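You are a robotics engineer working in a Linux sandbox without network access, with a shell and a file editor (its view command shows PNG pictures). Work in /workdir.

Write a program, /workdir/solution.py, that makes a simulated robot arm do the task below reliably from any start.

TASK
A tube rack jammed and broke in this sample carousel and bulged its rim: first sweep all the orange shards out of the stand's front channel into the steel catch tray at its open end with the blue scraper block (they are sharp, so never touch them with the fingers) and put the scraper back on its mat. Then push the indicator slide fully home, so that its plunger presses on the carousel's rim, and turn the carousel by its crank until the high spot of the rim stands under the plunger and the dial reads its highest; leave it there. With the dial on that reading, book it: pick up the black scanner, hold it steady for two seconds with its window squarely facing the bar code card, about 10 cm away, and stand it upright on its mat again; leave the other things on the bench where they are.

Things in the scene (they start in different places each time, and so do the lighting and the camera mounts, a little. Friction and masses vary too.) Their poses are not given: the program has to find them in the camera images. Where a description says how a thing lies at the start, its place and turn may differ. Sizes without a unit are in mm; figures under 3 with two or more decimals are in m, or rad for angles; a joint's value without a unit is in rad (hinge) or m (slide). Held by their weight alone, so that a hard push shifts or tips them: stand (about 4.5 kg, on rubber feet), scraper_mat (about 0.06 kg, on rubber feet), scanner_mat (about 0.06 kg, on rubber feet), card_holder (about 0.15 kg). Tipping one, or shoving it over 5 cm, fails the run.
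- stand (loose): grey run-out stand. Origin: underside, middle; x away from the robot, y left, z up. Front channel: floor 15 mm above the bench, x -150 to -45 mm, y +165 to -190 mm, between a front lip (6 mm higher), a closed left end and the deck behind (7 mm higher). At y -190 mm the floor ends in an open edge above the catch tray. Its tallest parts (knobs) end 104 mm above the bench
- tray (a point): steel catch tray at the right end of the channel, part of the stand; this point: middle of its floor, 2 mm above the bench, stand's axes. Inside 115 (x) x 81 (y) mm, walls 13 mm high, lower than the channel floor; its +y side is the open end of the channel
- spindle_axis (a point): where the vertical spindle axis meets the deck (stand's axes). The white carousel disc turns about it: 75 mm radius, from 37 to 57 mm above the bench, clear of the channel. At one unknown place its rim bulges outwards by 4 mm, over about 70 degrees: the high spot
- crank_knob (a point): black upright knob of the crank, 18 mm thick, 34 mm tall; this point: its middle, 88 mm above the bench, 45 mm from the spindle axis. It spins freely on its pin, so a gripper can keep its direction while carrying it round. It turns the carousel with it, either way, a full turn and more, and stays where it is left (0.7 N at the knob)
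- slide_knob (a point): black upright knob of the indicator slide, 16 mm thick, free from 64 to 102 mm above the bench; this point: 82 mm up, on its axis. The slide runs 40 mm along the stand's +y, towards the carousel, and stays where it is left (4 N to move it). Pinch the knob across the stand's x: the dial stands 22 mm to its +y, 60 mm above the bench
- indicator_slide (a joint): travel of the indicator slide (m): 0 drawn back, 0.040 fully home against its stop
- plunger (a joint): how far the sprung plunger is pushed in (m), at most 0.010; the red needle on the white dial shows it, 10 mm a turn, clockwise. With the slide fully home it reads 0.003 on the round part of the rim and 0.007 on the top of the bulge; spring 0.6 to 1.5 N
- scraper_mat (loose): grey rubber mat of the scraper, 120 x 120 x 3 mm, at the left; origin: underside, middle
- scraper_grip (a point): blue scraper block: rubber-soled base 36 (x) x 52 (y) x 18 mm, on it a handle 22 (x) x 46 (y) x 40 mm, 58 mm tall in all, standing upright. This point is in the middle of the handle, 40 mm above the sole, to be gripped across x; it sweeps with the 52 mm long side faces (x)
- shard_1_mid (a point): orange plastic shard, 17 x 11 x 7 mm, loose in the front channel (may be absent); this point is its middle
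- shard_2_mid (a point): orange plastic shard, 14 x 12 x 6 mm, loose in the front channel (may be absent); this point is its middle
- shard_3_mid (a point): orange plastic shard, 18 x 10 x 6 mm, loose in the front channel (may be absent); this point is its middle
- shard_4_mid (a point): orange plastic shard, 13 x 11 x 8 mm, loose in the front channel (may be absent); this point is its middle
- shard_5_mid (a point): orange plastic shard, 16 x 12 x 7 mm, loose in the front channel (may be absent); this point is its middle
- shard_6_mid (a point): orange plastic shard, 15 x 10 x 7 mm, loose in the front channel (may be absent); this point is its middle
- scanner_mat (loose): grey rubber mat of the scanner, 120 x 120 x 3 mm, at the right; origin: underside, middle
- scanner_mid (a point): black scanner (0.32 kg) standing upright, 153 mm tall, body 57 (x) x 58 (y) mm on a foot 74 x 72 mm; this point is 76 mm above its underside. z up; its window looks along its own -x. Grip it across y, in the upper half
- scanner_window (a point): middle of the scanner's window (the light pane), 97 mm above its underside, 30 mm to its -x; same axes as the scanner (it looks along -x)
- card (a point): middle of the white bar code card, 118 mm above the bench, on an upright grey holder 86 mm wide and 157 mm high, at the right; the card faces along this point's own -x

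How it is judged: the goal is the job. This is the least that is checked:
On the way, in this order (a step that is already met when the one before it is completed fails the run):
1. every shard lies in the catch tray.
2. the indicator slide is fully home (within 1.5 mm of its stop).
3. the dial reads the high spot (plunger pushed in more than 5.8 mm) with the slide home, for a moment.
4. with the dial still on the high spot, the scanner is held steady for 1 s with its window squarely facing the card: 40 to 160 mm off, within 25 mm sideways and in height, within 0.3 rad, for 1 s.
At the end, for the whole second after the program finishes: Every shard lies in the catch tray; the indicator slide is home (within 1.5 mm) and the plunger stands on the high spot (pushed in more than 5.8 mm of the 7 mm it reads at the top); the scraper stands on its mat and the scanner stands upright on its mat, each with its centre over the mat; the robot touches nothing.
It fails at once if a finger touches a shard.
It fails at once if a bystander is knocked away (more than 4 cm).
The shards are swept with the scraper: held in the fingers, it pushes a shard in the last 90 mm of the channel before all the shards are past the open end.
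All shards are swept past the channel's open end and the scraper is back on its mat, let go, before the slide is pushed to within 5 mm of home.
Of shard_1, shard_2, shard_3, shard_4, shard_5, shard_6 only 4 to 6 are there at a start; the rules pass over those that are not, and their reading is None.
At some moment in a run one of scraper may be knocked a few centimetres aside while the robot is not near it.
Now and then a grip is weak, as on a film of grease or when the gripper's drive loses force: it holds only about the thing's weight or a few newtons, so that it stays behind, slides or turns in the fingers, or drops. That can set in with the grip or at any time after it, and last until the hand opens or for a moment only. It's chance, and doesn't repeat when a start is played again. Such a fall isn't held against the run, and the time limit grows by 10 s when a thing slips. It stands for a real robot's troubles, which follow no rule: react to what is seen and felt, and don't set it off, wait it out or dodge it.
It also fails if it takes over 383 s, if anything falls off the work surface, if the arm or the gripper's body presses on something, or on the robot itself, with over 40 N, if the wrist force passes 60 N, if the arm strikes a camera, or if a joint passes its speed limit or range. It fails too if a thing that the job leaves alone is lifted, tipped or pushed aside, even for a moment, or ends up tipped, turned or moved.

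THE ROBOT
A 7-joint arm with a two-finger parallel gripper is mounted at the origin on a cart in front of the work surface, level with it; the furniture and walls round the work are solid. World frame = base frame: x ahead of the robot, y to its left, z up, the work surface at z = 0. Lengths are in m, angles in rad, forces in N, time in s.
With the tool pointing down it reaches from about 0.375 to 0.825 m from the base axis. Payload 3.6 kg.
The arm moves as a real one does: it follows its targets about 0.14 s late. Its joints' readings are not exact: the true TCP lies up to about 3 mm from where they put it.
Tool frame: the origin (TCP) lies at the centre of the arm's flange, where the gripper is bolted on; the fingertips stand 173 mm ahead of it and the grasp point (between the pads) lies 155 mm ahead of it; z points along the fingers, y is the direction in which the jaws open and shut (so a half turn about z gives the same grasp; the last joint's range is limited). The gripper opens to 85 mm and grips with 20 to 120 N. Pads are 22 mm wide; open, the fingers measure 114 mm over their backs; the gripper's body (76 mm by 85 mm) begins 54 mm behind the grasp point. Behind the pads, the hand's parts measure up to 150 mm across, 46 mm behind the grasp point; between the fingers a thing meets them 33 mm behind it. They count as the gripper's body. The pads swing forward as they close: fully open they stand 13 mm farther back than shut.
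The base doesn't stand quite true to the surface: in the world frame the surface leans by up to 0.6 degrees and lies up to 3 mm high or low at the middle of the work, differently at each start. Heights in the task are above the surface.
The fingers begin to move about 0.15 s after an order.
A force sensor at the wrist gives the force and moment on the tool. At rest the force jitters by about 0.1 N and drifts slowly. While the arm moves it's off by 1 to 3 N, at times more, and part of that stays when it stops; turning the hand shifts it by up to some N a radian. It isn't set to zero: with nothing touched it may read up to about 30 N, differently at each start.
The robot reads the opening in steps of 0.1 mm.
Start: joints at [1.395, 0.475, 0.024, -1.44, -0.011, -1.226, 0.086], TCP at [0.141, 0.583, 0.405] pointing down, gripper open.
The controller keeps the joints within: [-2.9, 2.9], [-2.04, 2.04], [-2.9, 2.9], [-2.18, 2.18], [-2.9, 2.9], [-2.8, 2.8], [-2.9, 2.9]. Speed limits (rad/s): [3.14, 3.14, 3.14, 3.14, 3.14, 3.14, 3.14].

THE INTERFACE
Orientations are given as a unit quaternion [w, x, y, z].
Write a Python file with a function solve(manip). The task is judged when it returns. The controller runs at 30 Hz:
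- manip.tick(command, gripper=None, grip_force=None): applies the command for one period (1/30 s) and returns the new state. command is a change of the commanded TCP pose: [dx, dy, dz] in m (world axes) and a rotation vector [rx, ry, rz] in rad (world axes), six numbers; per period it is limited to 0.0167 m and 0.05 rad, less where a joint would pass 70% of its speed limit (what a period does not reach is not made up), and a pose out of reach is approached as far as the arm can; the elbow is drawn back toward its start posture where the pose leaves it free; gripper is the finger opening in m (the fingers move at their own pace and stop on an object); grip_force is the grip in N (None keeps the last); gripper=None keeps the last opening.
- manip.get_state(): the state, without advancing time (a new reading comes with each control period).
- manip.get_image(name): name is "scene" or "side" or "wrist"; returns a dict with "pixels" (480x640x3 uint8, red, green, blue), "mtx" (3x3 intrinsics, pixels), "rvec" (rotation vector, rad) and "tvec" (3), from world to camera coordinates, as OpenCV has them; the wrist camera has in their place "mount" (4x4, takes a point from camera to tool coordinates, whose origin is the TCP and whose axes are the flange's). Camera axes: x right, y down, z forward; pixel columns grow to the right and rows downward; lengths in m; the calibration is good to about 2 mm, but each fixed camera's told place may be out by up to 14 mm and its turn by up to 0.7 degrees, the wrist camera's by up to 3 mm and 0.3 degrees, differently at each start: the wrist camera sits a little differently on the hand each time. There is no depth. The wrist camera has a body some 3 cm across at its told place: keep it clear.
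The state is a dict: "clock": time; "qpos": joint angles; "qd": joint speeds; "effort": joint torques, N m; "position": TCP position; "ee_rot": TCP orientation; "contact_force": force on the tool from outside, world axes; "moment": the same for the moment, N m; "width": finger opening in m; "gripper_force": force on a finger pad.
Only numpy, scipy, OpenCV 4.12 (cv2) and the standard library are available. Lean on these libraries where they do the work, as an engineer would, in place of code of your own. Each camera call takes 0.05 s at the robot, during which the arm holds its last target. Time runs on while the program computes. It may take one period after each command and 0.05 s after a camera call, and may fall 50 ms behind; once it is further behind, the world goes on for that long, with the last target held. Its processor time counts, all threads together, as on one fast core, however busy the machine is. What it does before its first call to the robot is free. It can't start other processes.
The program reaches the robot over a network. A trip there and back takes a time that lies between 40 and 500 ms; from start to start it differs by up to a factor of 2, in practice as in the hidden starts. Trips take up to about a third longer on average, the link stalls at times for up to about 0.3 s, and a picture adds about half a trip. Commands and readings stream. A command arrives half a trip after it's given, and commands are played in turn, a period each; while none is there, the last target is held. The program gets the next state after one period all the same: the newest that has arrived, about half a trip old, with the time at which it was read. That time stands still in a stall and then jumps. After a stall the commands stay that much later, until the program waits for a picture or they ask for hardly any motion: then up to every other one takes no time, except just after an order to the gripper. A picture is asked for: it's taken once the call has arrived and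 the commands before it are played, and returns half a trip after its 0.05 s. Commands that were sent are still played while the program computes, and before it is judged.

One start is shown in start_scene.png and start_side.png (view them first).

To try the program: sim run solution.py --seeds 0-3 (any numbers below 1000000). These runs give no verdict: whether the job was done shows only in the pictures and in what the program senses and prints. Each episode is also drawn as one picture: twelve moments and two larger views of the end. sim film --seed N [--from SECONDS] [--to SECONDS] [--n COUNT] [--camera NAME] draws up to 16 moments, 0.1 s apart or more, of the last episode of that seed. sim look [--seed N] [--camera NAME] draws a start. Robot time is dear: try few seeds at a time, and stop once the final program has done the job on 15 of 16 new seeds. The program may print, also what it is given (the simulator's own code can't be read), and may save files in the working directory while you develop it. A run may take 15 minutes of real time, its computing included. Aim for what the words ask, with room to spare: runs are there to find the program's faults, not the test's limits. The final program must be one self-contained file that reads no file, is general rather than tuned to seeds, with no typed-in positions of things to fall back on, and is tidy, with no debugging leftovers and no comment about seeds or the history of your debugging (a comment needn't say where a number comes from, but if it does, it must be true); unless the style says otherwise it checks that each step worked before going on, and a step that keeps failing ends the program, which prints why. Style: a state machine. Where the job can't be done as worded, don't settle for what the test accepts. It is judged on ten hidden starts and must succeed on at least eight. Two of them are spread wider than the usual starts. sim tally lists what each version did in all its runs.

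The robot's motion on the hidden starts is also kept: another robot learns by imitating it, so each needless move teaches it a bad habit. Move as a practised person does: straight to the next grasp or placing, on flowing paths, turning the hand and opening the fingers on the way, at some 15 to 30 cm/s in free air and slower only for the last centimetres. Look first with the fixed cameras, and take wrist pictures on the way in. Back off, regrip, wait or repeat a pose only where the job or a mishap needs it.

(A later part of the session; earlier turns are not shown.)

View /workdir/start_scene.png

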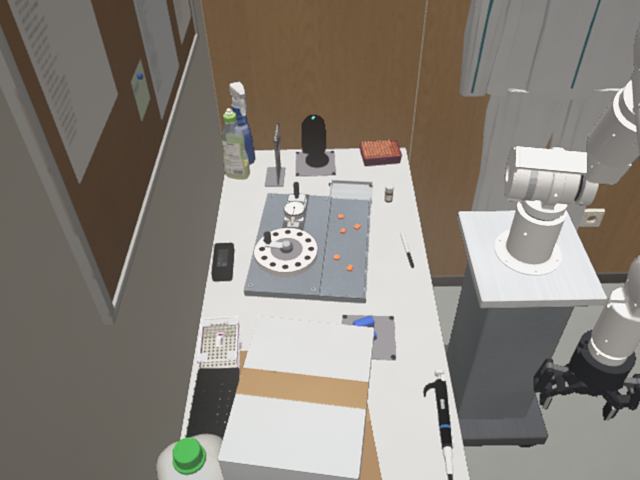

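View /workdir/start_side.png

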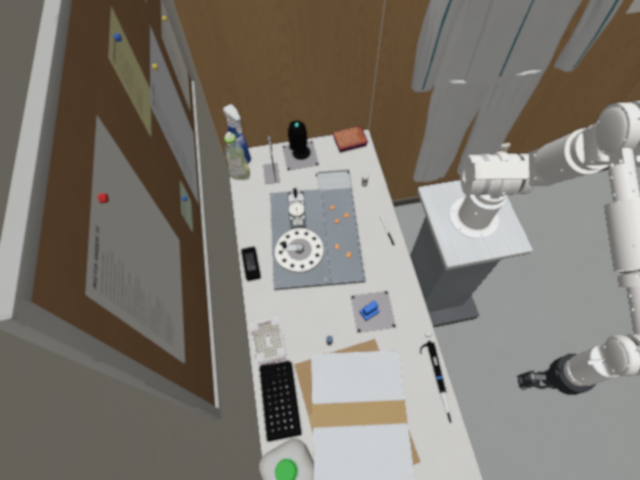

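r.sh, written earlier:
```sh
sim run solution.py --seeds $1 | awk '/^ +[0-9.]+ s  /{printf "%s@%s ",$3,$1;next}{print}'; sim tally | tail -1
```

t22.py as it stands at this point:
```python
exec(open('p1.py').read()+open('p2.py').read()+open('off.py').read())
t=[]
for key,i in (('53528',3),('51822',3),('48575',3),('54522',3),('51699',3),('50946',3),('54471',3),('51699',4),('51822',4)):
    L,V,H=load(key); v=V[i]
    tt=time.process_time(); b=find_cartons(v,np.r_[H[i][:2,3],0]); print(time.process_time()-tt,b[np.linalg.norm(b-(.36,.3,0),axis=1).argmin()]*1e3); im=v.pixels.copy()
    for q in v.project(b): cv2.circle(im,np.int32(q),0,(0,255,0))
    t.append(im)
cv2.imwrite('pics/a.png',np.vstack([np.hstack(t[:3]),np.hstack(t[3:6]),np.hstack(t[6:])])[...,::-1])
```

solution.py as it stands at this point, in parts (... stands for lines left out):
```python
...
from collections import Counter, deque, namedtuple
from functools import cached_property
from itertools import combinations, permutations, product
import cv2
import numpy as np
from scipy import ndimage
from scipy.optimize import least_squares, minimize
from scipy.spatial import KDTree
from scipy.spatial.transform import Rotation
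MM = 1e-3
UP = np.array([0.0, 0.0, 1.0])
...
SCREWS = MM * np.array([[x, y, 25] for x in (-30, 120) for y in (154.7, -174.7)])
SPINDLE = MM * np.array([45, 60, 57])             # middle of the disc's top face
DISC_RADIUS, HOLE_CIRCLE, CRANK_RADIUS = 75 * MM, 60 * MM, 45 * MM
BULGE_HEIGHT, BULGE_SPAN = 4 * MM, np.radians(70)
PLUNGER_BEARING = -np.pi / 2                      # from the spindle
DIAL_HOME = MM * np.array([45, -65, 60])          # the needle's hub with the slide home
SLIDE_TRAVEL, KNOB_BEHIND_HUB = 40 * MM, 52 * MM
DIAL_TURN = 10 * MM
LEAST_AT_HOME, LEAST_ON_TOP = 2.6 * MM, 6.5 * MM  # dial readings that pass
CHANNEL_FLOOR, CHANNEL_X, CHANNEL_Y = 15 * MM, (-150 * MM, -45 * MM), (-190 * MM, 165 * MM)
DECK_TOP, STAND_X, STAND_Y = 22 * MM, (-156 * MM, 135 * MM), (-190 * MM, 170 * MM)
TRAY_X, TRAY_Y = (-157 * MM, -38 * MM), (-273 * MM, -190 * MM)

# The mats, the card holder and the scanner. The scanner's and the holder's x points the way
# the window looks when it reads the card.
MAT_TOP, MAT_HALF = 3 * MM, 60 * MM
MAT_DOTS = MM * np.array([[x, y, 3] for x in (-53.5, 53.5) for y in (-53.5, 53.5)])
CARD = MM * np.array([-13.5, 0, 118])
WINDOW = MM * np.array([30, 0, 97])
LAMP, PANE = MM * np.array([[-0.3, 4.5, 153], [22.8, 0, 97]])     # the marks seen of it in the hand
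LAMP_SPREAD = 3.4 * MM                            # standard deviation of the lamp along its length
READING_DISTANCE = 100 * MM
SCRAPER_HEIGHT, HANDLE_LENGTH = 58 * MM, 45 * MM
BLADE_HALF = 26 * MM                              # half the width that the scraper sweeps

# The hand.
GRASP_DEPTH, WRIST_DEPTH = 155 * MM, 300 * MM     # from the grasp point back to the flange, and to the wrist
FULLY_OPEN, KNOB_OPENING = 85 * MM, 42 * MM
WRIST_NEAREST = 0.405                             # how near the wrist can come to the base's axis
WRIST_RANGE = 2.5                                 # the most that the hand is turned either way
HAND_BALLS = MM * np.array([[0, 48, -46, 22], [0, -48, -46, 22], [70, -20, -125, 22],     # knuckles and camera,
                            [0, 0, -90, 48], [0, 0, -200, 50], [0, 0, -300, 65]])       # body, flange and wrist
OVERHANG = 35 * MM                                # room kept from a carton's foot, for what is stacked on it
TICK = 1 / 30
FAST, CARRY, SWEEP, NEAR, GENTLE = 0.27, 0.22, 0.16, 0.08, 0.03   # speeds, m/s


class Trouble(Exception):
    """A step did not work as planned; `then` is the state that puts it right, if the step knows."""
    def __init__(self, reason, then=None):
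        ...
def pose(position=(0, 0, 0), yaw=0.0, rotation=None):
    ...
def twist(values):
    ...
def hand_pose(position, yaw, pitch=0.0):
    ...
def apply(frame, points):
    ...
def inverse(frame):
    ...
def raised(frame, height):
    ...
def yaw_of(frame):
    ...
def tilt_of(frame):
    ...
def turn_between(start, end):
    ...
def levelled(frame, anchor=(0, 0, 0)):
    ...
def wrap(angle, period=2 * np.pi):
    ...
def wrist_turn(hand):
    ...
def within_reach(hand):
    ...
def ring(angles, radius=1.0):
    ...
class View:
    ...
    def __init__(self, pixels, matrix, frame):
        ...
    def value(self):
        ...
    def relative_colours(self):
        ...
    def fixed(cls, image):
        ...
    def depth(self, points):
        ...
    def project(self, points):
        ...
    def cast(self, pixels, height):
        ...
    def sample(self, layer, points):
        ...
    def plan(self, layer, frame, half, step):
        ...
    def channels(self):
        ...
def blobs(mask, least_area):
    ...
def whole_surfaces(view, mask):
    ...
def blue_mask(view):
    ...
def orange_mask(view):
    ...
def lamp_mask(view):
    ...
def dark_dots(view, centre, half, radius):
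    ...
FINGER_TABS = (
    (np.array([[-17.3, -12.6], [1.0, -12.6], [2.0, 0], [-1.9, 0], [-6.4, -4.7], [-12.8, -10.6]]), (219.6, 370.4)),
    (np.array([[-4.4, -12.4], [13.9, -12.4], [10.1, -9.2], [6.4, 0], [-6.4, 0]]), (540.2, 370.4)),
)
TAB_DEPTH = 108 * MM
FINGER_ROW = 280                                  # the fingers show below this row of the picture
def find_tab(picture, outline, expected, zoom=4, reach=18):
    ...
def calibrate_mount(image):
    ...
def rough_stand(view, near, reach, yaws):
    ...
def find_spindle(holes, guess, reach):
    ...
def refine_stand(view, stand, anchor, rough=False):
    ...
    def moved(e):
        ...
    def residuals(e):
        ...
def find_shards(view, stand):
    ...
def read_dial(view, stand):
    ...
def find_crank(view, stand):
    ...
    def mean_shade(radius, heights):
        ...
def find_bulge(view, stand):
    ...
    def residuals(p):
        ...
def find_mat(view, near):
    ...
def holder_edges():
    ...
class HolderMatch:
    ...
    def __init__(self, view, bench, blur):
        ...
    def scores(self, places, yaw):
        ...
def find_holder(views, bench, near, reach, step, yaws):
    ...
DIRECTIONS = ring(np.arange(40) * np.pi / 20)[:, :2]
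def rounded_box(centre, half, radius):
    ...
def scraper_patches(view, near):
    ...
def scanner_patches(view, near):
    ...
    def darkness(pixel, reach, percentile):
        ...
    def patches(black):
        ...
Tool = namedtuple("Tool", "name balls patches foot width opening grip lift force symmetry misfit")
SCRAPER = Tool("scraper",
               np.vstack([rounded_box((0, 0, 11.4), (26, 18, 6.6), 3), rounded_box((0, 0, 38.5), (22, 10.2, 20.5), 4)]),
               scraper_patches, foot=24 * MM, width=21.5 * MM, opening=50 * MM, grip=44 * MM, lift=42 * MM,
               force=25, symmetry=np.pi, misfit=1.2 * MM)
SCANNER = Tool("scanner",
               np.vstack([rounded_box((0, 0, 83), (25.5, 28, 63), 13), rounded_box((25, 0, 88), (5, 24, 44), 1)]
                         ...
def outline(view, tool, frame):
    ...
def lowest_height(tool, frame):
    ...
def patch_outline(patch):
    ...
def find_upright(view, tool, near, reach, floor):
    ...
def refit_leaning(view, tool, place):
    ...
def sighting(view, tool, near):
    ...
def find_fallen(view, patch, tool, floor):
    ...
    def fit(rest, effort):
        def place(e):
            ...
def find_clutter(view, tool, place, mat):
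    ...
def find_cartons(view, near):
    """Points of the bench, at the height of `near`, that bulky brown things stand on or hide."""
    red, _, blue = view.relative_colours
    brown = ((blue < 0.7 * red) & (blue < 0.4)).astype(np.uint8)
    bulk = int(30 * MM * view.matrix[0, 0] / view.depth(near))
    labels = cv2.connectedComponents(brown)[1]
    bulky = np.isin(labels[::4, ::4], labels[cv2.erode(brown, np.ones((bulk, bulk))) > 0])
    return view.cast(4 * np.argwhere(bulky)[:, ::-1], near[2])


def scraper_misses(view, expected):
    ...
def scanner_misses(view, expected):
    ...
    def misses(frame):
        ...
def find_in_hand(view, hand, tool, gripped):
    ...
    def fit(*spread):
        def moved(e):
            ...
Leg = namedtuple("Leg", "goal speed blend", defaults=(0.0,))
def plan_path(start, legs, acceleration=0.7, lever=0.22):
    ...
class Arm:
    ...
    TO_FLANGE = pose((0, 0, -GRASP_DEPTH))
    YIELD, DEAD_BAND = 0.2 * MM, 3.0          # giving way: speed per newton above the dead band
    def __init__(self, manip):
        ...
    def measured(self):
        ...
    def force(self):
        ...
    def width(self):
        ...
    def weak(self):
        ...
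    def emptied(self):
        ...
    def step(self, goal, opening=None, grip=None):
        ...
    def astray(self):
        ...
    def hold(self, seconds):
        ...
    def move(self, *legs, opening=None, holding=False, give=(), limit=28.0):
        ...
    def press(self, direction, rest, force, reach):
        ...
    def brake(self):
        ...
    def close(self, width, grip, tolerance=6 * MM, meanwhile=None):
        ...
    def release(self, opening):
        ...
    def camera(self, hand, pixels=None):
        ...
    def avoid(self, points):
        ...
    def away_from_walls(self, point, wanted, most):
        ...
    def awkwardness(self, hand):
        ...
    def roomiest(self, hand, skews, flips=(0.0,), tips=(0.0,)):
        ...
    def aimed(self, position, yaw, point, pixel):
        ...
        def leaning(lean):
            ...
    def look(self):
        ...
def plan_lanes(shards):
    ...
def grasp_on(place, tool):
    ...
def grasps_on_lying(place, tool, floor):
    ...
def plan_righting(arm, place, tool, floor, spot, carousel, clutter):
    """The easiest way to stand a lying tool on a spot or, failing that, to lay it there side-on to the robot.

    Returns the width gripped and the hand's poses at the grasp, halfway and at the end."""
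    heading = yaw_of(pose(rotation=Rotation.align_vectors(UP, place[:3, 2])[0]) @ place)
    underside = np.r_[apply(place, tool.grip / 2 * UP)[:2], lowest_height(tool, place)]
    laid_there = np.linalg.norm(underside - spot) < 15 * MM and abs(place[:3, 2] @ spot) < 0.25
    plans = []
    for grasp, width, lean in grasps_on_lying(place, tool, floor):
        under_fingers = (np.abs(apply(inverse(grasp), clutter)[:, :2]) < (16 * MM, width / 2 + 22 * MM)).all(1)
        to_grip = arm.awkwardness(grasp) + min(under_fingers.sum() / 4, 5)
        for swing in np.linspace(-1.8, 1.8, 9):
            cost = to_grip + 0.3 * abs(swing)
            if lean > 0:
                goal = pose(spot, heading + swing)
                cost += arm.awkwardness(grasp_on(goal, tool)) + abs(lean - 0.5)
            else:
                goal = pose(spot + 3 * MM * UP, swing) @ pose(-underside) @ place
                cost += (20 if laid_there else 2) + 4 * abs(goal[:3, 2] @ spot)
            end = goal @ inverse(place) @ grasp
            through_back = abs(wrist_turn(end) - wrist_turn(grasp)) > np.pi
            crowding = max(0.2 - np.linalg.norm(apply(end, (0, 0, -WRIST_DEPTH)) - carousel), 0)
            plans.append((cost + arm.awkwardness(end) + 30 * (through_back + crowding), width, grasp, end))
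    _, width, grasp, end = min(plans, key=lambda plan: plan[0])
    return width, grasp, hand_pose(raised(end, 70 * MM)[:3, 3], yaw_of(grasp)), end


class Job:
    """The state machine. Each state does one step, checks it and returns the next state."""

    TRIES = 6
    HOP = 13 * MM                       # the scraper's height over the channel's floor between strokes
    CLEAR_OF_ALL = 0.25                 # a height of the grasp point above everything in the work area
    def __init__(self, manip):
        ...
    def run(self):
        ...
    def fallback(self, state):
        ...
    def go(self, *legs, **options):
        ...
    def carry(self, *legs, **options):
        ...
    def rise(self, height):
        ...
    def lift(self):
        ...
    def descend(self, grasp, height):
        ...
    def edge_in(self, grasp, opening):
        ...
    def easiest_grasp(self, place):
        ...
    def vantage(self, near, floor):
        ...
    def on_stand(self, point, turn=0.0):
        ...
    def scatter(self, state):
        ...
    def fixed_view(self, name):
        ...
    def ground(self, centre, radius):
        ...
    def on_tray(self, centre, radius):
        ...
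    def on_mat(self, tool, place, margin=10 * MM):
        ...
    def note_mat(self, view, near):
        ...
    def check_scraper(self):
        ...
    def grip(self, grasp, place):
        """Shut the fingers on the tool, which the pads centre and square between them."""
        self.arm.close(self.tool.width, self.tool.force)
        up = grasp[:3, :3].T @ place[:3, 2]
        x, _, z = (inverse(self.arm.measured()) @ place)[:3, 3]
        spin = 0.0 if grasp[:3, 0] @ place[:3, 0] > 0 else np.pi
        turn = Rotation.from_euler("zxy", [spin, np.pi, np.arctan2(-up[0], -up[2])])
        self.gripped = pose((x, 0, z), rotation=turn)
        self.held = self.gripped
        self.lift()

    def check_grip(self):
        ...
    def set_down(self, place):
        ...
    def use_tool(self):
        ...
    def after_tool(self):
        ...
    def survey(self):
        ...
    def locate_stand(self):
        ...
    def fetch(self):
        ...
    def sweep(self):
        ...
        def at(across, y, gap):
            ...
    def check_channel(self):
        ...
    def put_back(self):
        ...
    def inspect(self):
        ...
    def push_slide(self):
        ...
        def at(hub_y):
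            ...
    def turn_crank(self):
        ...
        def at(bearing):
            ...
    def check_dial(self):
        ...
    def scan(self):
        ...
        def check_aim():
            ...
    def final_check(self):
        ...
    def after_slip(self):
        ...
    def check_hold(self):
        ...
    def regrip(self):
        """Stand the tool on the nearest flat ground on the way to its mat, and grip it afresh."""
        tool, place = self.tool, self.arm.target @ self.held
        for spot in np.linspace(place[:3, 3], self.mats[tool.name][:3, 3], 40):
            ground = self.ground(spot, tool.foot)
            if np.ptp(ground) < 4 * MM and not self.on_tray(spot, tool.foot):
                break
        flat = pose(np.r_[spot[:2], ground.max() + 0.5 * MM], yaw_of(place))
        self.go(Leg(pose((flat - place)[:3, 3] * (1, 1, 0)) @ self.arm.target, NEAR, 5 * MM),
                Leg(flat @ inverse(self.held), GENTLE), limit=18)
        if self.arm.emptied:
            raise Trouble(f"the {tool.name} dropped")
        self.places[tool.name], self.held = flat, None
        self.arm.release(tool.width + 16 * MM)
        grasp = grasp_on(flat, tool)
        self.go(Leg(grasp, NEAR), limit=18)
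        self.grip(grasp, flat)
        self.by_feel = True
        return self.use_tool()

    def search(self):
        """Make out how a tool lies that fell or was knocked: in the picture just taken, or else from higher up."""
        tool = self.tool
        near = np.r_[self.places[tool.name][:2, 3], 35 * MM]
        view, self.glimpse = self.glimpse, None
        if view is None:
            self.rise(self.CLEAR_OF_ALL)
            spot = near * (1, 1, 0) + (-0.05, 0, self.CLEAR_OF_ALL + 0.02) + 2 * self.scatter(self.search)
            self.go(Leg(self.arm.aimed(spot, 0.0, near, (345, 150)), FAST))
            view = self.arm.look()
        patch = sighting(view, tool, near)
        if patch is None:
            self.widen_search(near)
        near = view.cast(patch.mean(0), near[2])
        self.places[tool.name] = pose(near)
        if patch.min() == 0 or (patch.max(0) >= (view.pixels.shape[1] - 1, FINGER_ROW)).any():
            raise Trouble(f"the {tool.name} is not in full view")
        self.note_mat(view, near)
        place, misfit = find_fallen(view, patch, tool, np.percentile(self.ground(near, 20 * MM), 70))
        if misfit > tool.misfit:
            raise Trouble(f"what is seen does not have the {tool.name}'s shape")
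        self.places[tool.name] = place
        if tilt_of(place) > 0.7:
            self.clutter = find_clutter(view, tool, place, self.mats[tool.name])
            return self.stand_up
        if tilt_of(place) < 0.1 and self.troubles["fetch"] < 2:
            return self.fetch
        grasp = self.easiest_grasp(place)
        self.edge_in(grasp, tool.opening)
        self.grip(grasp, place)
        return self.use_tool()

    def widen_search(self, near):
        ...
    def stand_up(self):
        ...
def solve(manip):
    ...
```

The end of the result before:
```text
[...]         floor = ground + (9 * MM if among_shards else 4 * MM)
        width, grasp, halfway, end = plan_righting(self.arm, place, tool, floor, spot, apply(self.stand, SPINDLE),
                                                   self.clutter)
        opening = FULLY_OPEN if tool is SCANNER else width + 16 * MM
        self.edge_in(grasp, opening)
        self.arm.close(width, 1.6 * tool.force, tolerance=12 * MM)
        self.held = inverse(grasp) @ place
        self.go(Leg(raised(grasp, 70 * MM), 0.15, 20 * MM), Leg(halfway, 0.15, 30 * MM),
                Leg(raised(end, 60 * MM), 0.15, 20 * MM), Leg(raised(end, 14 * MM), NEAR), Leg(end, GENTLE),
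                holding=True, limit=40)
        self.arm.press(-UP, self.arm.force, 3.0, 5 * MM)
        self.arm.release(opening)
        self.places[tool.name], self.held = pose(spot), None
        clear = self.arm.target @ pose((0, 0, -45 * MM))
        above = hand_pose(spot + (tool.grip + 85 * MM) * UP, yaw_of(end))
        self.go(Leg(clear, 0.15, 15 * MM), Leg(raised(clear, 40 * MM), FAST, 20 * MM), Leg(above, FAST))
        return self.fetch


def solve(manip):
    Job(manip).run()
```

```bash
cd /workdir && python3 - <<'E'
def rep(s,a,b):
    assert s.count(a)==1,(a,s.count(a)); return s.replace(a,b)
s=open('p1.py').read()
s=rep(s,'''    """Points of the bench, at the height of `near`, that bulky brown things stand on or hide."""''','''    """Points of the bench round `near` that bulky brown things stand on or hide."""''')
s=rep(s,'''    return view.cast(4 * np.argwhere(bulky)[:, ::-1], near[2])
''','''    points = view.cast(4 * np.argwhere(bulky)[:, ::-1], near[2])
    return points[np.linalg.norm(points - near, axis=1) < 0.3]
''')
s=rep(s,'''# The mats, the card holder and the scanner. The scanner's and the holder's x points the way
# the window looks when it reads the card.''','''# The mats, the card holder and the two tools. The scanner's and the holder's x points the way
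# the window looks when it reads the card.''')
s=rep(s,'''HAND_BALLS = MM * np.array([[0, 48, -46, 22], [0, -48, -46, 22], [70, -20, -125, 22],     # knuckles and camera,
                            [0, 0, -90, 48], [0, 0, -200, 50], [0, 0, -300, 65]])       # body, flange and wrist
''','''HAND_BALLS = MM * np.array([                      # x, y, z and radius, from the grasp point
    [0, 48, -46, 22], [0, -48, -46, 22], [70, -20, -125, 22],       # knuckles and camera
    [0, 0, -90, 48], [0, 0, -200, 50], [0, 0, -300, 65]])           # body, flange and wrist
''')
open('p1.py','w').write(s)
s=open('p2.py').read()
s=rep(s,'''        grasp = grasp_on(flat, tool)
''','''        grasp = flat @ inverse(self.gripped)
        grasp[:3, 3] = apply(flat, tool.grip * UP)
''')
s=rep(s,'''        self.held = self.gripped
        self.lift()''','''        self.held, self.by_feel = self.gripped, False
        self.lift()''')
s=rep(s,"# a height of the grasp point above everything in the work area","# a height of the grasp point above the stand, the card and the tools")
s=s.replace("CLEAR_OF_ALL = 0.25    ","CLEAR_OF_WORK = 0.25   ").replace("self.CLEAR_OF_ALL","self.CLEAR_OF_WORK")
open('p2.py','w').write(s)
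E
cat p1.py p2.py > solution.py; awk 'length>120{print FILENAME":"FNR": "$0}' solution.py; python3 rp.py 0 51699 54522 50946; sh r.sh 600-605
```

```text
51699 37 []
54522 41 ['the scraper does not stand on its mat']
50946 35 ['the dial is not on the high spot', 'the dial is not on the high spot']
seed 600: ran (53.88 s, 0.1 s of it while the program computed)
  peaks (forces smoothed over 0.04 s; joint_speed as a share of its limit): {'wrist_N': 19.7, 'joint_speed': 0.42}
  printed:
survey@0.0 locate_stand@0.0 fetch@3.8 sweep@7.3 sweep@12.3 check_channel@16.7 put_back@17.2 inspect@21.7 push_slide@24.9 turn_crank@31.0              the dial reads 2.72 mm
check_dial@36.3              the dial reads 6.69 mm
fetch@39.6 scan@43.8 put_back@48.2 final_check@50.6     Done: shards in the tray, dial on the high spot, card scanned, tools on their mats.
seed 601: ran (65.68 s, 0.21 s of it while the program computed)
  peaks (forces smoothed over 0.04 s; joint_speed as a share of its limit): {'wrist_N': 20.09, 'joint_speed': 0.37}
  printed:
survey@0.0 locate_stand@0.0 fetch@3.9 sweep@7.2 sweep@12.0 check_channel@18.1 put_back@18.6 inspect@22.9              the scraper does not stand on its mat
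fetch@25.9 put_back@31.1 inspect@33.8 push_slide@36.7 turn_crank@42.0              the dial reads 2.75 mm
check_dial@48.0              the dial reads 6.69 mm
fetch@51.1 scan@55.2 put_back@59.6 final_check@62.4     Done: shards in the tray, dial on the high spot, card scanned, tools on their mats.
seed 602: ran (54.74 s, 0.23 s of it while the program computed)
  peaks (forces smoothed over 0.04 s; joint_speed as a share of its limit): {'wrist_N': 19.89, 'joint_speed': 0.35}
  printed:
survey@0.0 locate_stand@0.0 fetch@3.8 sweep@7.4 sweep@12.4 check_channel@18.4 put_back@18.9 inspect@23.2 push_slide@26.1 turn_crank@31.2              the dial reads 2.75 mm
check_dial@37.2              the dial reads 6.64 mm
fetch@40.4 scan@44.5 put_back@48.9 final_check@51.4     Done: shards in the tray, dial on the high spot, card scanned, tools on their mats.
seed 603: ran (55.63 s, 0.28 s of it while the program computed)
  peaks (forces smoothed over 0.04 s; joint_speed as a share of its limit): {'wrist_N': 20.94, 'joint_speed': 0.39}
  printed:
survey@0.0 locate_stand@0.0 fetch@4.2 sweep@7.6 sweep@12.6 check_channel@18.6 put_back@19.1 inspect@23.4 push_slide@26.3 turn_crank@32.1              the dial reads 2.75 mm
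check_dial@38.4              the dial reads 6.67 mm
fetch@41.4 scan@45.4 put_back@49.7 final_check@52.2     Done: shards in the tray, dial on the high spot, card scanned, tools on their mats.
seed 604: ran (55.68 s, 0.1 s of it while the program computed)
  peaks (forces smoothed over 0.04 s; joint_speed as a share of its limit): {'wrist_N': 20.97, 'joint_speed': 0.34}
  printed:
survey@0.0 locate_stand@0.0 fetch@4.1 sweep@7.5 sweep@12.3 check_channel@18.2 put_back@18.7 inspect@23.1 push_slide@26.0 turn_crank@32.4              the dial reads 2.75 mm
check_dial@38.5              the dial reads 6.69 mm
fetch@41.7 scan@45.5 put_back@49.8 final_check@52.3     Done: shards in the tray, dial on the high spot, card scanned, tools on their mats.
seed 605: ran (54.0 s, 0.17 s of it while the program computed)
  peaks (forces smoothed over 0.04 s; joint_speed as a share of its limit): {'wrist_N': 22.02, 'joint_speed': 0.37}
  printed:
survey@0.0 locate_stand@0.0 fetch@3.6 sweep@6.9 sweep@11.9 check_channel@17.4 put_back@17.8 inspect@22.1 push_slide@25.1 turn_crank@30.8              the dial reads 2.75 mm
check_dial@36.9              the dial reads 6.61 mm
fetch@40.0 scan@43.8 put_back@48.2 final_check@50.8     Done: shards in the tray, dial on the high spot, card scanned, tools on their mats.
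seed 600 drawn, picture: /workdir/pics/film_102_600.png
seed 601 drawn, picture: /workdir/pics/film_102_601.png
seed 602 drawn, picture: /workdir/pics/film_102_602.png
seed 603 drawn, picture: /workdir/pics/film_102_603.png
seed 604 drawn, picture: /workdir/pics/film_102_604.png
seed 605 drawn, picture: /workdir/pics/film_102_605.png
6 run
version 24, solution.py as it stands: 6 runs, on seeds 600-605; peak wrist force 22 N, highest fall 4 mm, largest shift of a thing to be left alone 0 mm
```

```bash
cd /workdir && sh r.sh 606-610
```

```text
seed 606: ran (54.75 s, 0.13 s of it while the program computed)
  peaks (forces smoothed over 0.04 s; joint_speed as a share of its limit): {'wrist_N': 20.61, 'joint_speed': 0.42}
  printed:
survey@0.0 locate_stand@0.0 fetch@4.1 sweep@7.6 sweep@12.5 check_channel@18.4 put_back@18.9 inspect@23.2 push_slide@26.1 turn_crank@32.0              the dial reads 2.75 mm
check_dial@37.3              the dial reads 6.69 mm
fetch@40.4 scan@44.5 put_back@48.9 final_check@51.4     Done: shards in the tray, dial on the high spot, card scanned, tools on their mats.
seed 607: ran (56.77 s, 0.32 s of it while the program computed)
  peaks (forces smoothed over 0.04 s; joint_speed as a share of its limit): {'wrist_N': 21.2, 'joint_speed': 0.4}
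  printed:
survey@0.0 locate_stand@0.0 fetch@4.4 sweep@8.1 sweep@13.2 check_channel@19.2 put_back@19.8 inspect@24.3 push_slide@27.4 turn_crank@32.6              the dial reads 2.72 mm
check_dial@38.6              the dial reads 6.69 mm
fetch@41.7 scan@45.9 put_back@50.5 final_check@53.2     Done: shards in the tray, dial on the high spot, card scanned, tools on their mats.
seed 608: ran (57.72 s, 0.11 s of it while the program computed)
  peaks (forces smoothed over 0.04 s; joint_speed as a share of its limit): {'wrist_N': 21.87, 'joint_speed': 0.33}
  printed:
survey@0.0 locate_stand@0.0 fetch@4.3 sweep@8.1 sweep@13.3 check_channel@19.5 put_back@20.1 inspect@24.5 push_slide@27.6 turn_crank@33.8              the dial reads 2.72 mm
check_dial@39.5              the dial reads 6.67 mm
fetch@42.9 scan@47.1 put_back@51.6 final_check@54.2     Done: shards in the tray, dial on the high spot, card scanned, tools on their mats.
seed 609: ran (64.54 s, 0.24 s of it while the program computed)
  peaks (forces smoothed over 0.04 s; joint_speed as a share of its limit): {'wrist_N': 22.26, 'joint_speed': 0.34}
  printed:
survey@0.0 locate_stand@0.0 fetch@4.0 sweep@7.4 sweep@12.2 check_channel@18.1 put_back@18.6 inspect@22.8 push_slide@25.7 turn_crank@31.0              the dial reads 2.72 mm
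check_dial@36.8              the dial reads 6.69 mm
fetch@39.8 scan@43.8 put_back@48.1 final_check@50.4              the scraper does not stand on its mat
fetch@51.9 put_back@58.6 final_check@61.4     Done: shards in the tray, dial on the high spot, card scanned, tools on their mats.
seed 610: ran (61.01 s, 0.17 s of it while the program computed)
  peaks (forces smoothed over 0.04 s; joint_speed as a share of its limit): {'wrist_N': 20.68, 'joint_speed': 0.49}
  printed:
survey@0.0 locate_stand@0.0 fetch@4.5 sweep@8.2              the grip went slack
check_hold@8.7 regrip@9.3 sweep@11.0 sweep@16.3 check_channel@22.4 put_back@23.0 inspect@27.3 push_slide@30.4 turn_crank@36.1              the dial reads 2.75 mm
check_dial@42.6              the dial reads 6.61 mm
fetch@45.8 scan@49.9 put_back@54.6 final_check@57.4     Done: shards in the tray, dial on the high spot, card scanned, tools on their mats.
seed 606 drawn, picture: /workdir/pics/film_107_606.png
seed 607 drawn, picture: /workdir/pics/film_107_607.png
seed 608 drawn, picture: /workdir/pics/film_107_608.png
seed 609 drawn, picture: /workdir/pics/film_107_609.png
seed 610 drawn, picture: /workdir/pics/film_107_610.png
5 run
version 24, solution.py as it stands: 11 runs, on seeds 600-610; peak wrist force 22 N, highest fall 4 mm, largest shift of a thing to be left alone 0 mm
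```

```bash
cd /workdir && sh r.sh 611-615
```

```text
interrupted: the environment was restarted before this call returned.
```

Call bash:
```json
{"restart": true}
```

```bash
cd /workdir && cat p1.py p2.py | cmp - solution.py && echo same; python3 -m py_compile solution.py && echo compiles; grep -n "print(" solution.py; grep -niE "seed|debug|todo|pickle|open\(" solution.py; pgrep -af "sim run"; ls -t pics | head -8; timeout 30 sim tally | tail -9
```

```text
same
compiles
1040:            print(f"{self.arm.state['clock']:5.1f} s  {state.__name__}")
1044:                print(f"         {trouble}")
1047:                    print(f"Giving up: {state.__name__} failed {self.TRIES} times, last because {trouble}.")
1053:        print("Done: shards in the tray, dial on the high spot, card scanned, tools on their mats.")
1403:        print(f"         the dial reads {reading / MM:.2f} mm")
1429:        print(f"         the dial reads {reading / MM:.2f} mm")
film_107_610.png
film_107_609.png
film_107_608.png
film_107_607.png
film_107_606.png
film_102_605.png
film_102_604.png
film_102_603.png
version 16, dev.py: 1 runs, on seeds 103; peak wrist force 19 N, highest fall 3 mm, largest shift of a thing to be left alone 2 mm
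version 17, solution.py: 4 runs, on seeds 200-203; peak wrist force 21 N, highest fall 3 mm, largest shift of a thing to be left alone 0 mm
version 18, solution.py: 5 runs, on seeds 300-304; peak wrist force 26 N, highest fall 4 mm, largest shift of a thing to be left alone 0 mm
version 19, dev.py: 2 runs, on seeds 301-302; peak wrist force 26 N, highest fall 4 mm, largest shift of a thing to be left alone 0 mm
version 20, solution.py: 5 runs, on seeds 400-404; peak wrist force 29 N, highest fall 5 mm, largest shift of a thing to be left alone 0 mm
version 21, dev.py: 1 runs, on seeds 404; peak wrist force 20 N, highest fall 3 mm, largest shift of a thing to be left alone 0 mm
version 22, solution.py: 11 runs, on seeds 500-510; peak wrist force 36 N, highest fall 5 mm, largest shift of a thing to be left alone 0 mm
version 23, solution.py: 2 runs, on seeds 103,509; peak wrist force 30 N, highest fall 3 mm, largest shift of a thing to be left alone 1 mm
version 24, solution.py as it stands: 15 runs, on seeds 600-614; peak wrist force 24 N, highest fall 4 mm, largest shift of a thing to be left alone 0 mm
```

```bash
cd /workdir && grep -l "seed 61[1-5]" /tmp/bash_jobs.*/*/stdout 2>/dev/null; timeout 400 sim run solution.py --seeds 611-615 > last.log 2>&1; echo rc $?; awk '/^ +[0-9.]+ s  /{printf "%s@%s ",$3,$1;next}{print}' last.log; timeout 20 sim tally | tail -1
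```

```text
rc 124
seed 611: ran (64.36 s, 0.24 s of it while the program computed)
  peaks (forces smoothed over 0.04 s; joint_speed as a share of its limit): {'wrist_N': 23.2, 'joint_speed': 0.38}
  printed:
survey@0.0 locate_stand@0.0 fetch@3.8 sweep@7.2 sweep@11.9 check_channel@17.9 put_back@18.3 inspect@22.4              the scraper does not stand on its mat
fetch@25.3 put_back@30.7 inspect@33.3 push_slide@36.2 turn_crank@41.4              the dial reads 2.75 mm
check_dial@47.2              the dial reads 6.69 mm
fetch@50.2 scan@54.1 put_back@58.5 final_check@61.2     Done: shards in the tray, dial on the high spot, card scanned, tools on their mats.
seed 612: ran (52.93 s, 0.28 s of it while the program computed)
  peaks (forces smoothed over 0.04 s; joint_speed as a share of its limit): {'wrist_N': 21.36, 'joint_speed': 0.35}
  printed:
survey@0.0 locate_stand@0.0 fetch@3.9 sweep@7.3 sweep@12.1 check_channel@18.0 put_back@18.5 inspect@22.6 push_slide@25.5 turn_crank@30.9              the dial reads 2.72 mm
check_dial@36.8              the dial reads 6.69 mm
fetch@39.8 scan@43.4 put_back@47.4 final_check@49.7     Done: shards in the tray, dial on the high spot, card scanned, tools on their mats.
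seed 613: ran (55.81 s, 0.18 s of it while the program computed)
  peaks (forces smoothed over 0.04 s; joint_speed as a share of its limit): {'wrist_N': 20.96, 'joint_speed': 0.34}
  printed:
survey@0.0 locate_stand@0.0 fetch@4.1 sweep@7.8 sweep@13.0 check_channel@19.2 put_back@19.7 inspect@24.3 push_slide@27.4 turn_crank@32.8              the dial reads 2.75 mm
check_dial@38.4              the dial reads 6.69 mm
fetch@41.7 scan@45.6 put_back@49.9 final_check@52.3     Done: shards in the tray, dial on the high spot, card scanned, tools on their mats.
seed 614: ran (58.31 s, 0.13 s of it while the program computed)
  peaks (forces smoothed over 0.04 s; joint_speed as a share of its limit): {'wrist_N': 20.33, 'joint_speed': 0.35}
  printed:
survey@0.0 locate_stand@0.0 fetch@4.5 sweep@8.2 sweep@13.2 check_channel@19.4 put_back@20.0 inspect@24.7 push_slide@27.9 turn_crank@34.5              the dial reads 2.75 mm
check_dial@40.4              the dial reads 6.69 mm
fetch@43.6 scan@47.7 put_back@52.1 final_check@54.7     Done: shards in the tray, dial on the high spot, card scanned, tools on their mats.
version 24, solution.py as it stands: 19 runs, on seeds 600-614; peak wrist force 24 N, highest fall 4 mm, largest shift of a thing to be left alone 0 mm
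```

```bash
cd /workdir && timeout 30 python3 -c "
import cv2,numpy as np,glob
F=sorted(glob.glob('pics/film_*_6[01][0-9].png'),key=lambda f:f[-7:]); print(F)
T=[cv2.putText(cv2.resize(cv2.imread(f)[765:1035,780:1020],None,fx=1.6,fy=1.6),f[-7:-4],(5,25),0,.8,(0,0,255),2) for f in F]
T+=[T[0]*0]*(-len(T)%4)
cv2.imwrite('pics/a.png',np.vstack([np.hstack(T[i:i+4]) for i in range(0,len(T),4)]))"
```

View /workdir/pics/a.png

```text
['pics/film_102_600.png', 'pics/film_102_601.png', 'pics/film_102_602.png', 'pics/film_102_603.png', 'pics/film_102_604.png', 'pics/film_102_605.png', 'pics/film_107_606.png', 'pics/film_107_607.png', 'pics/film_107_608.png', 'pics/film_107_609.png', 'pics/film_107_610.png']
```

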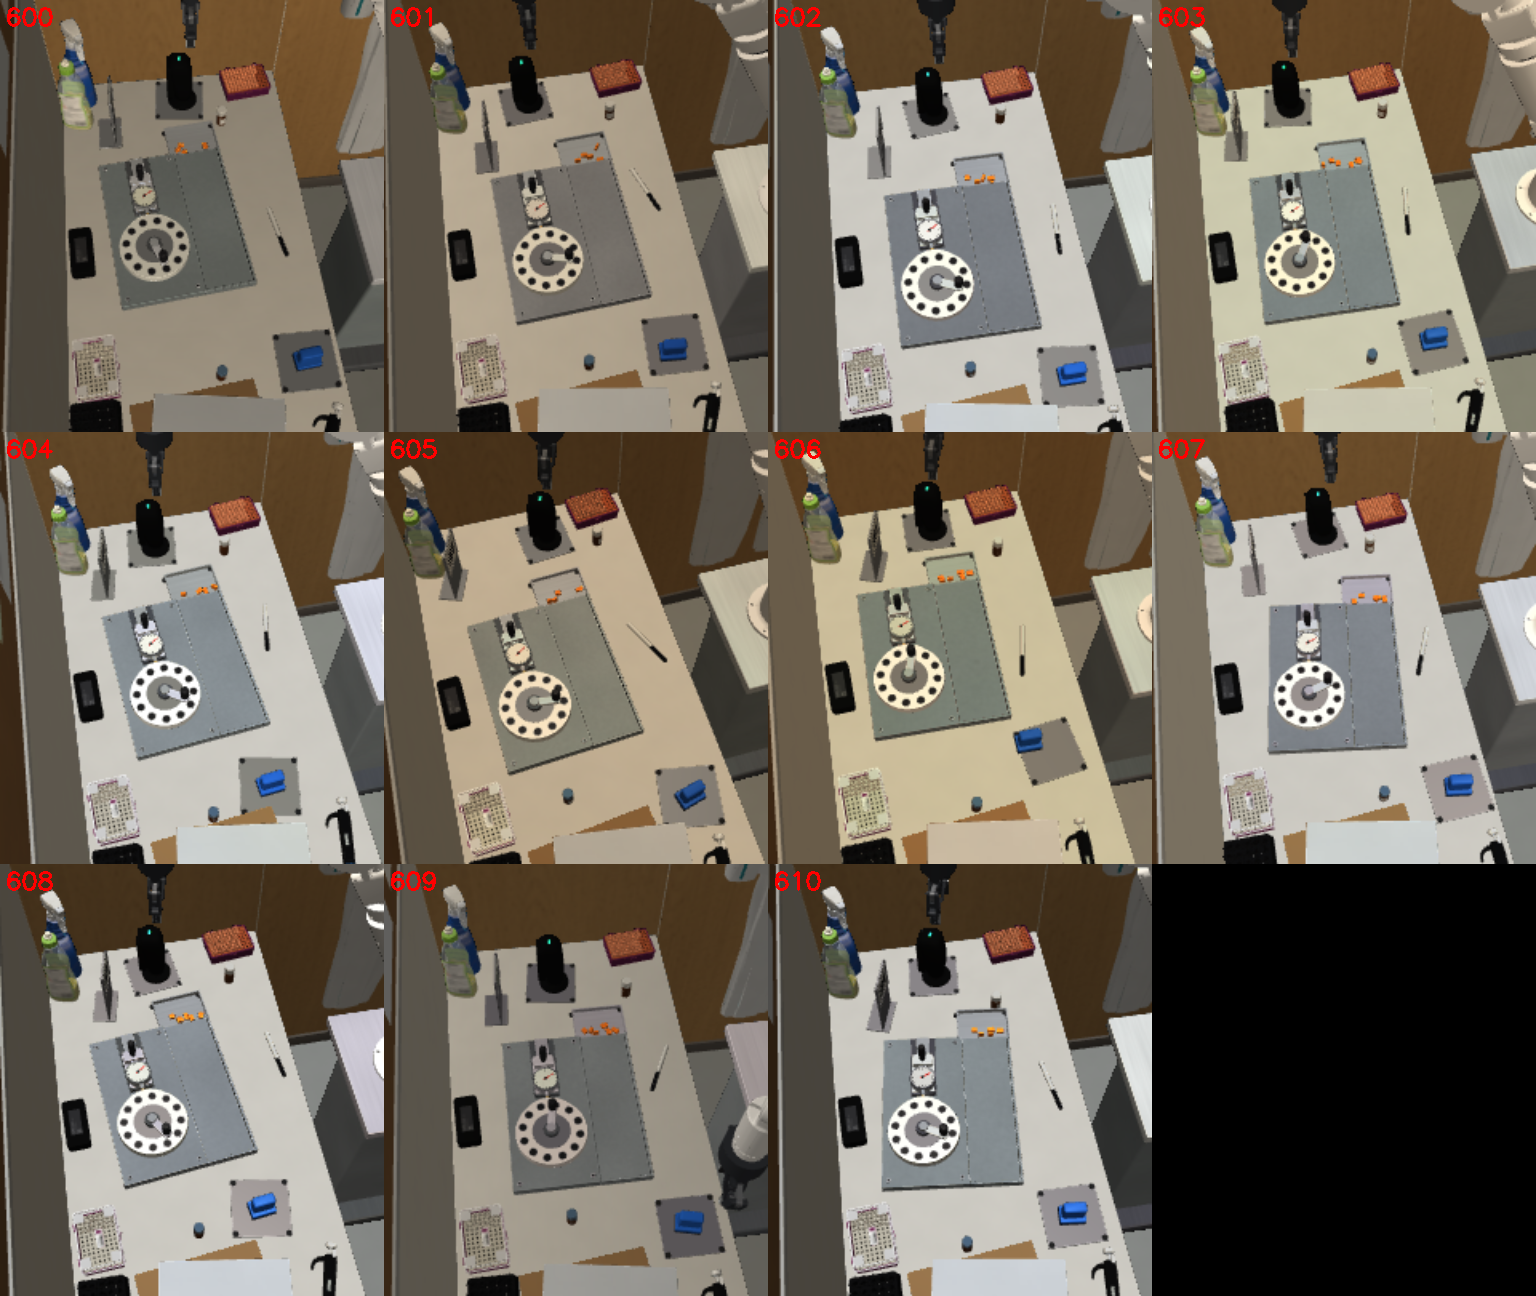

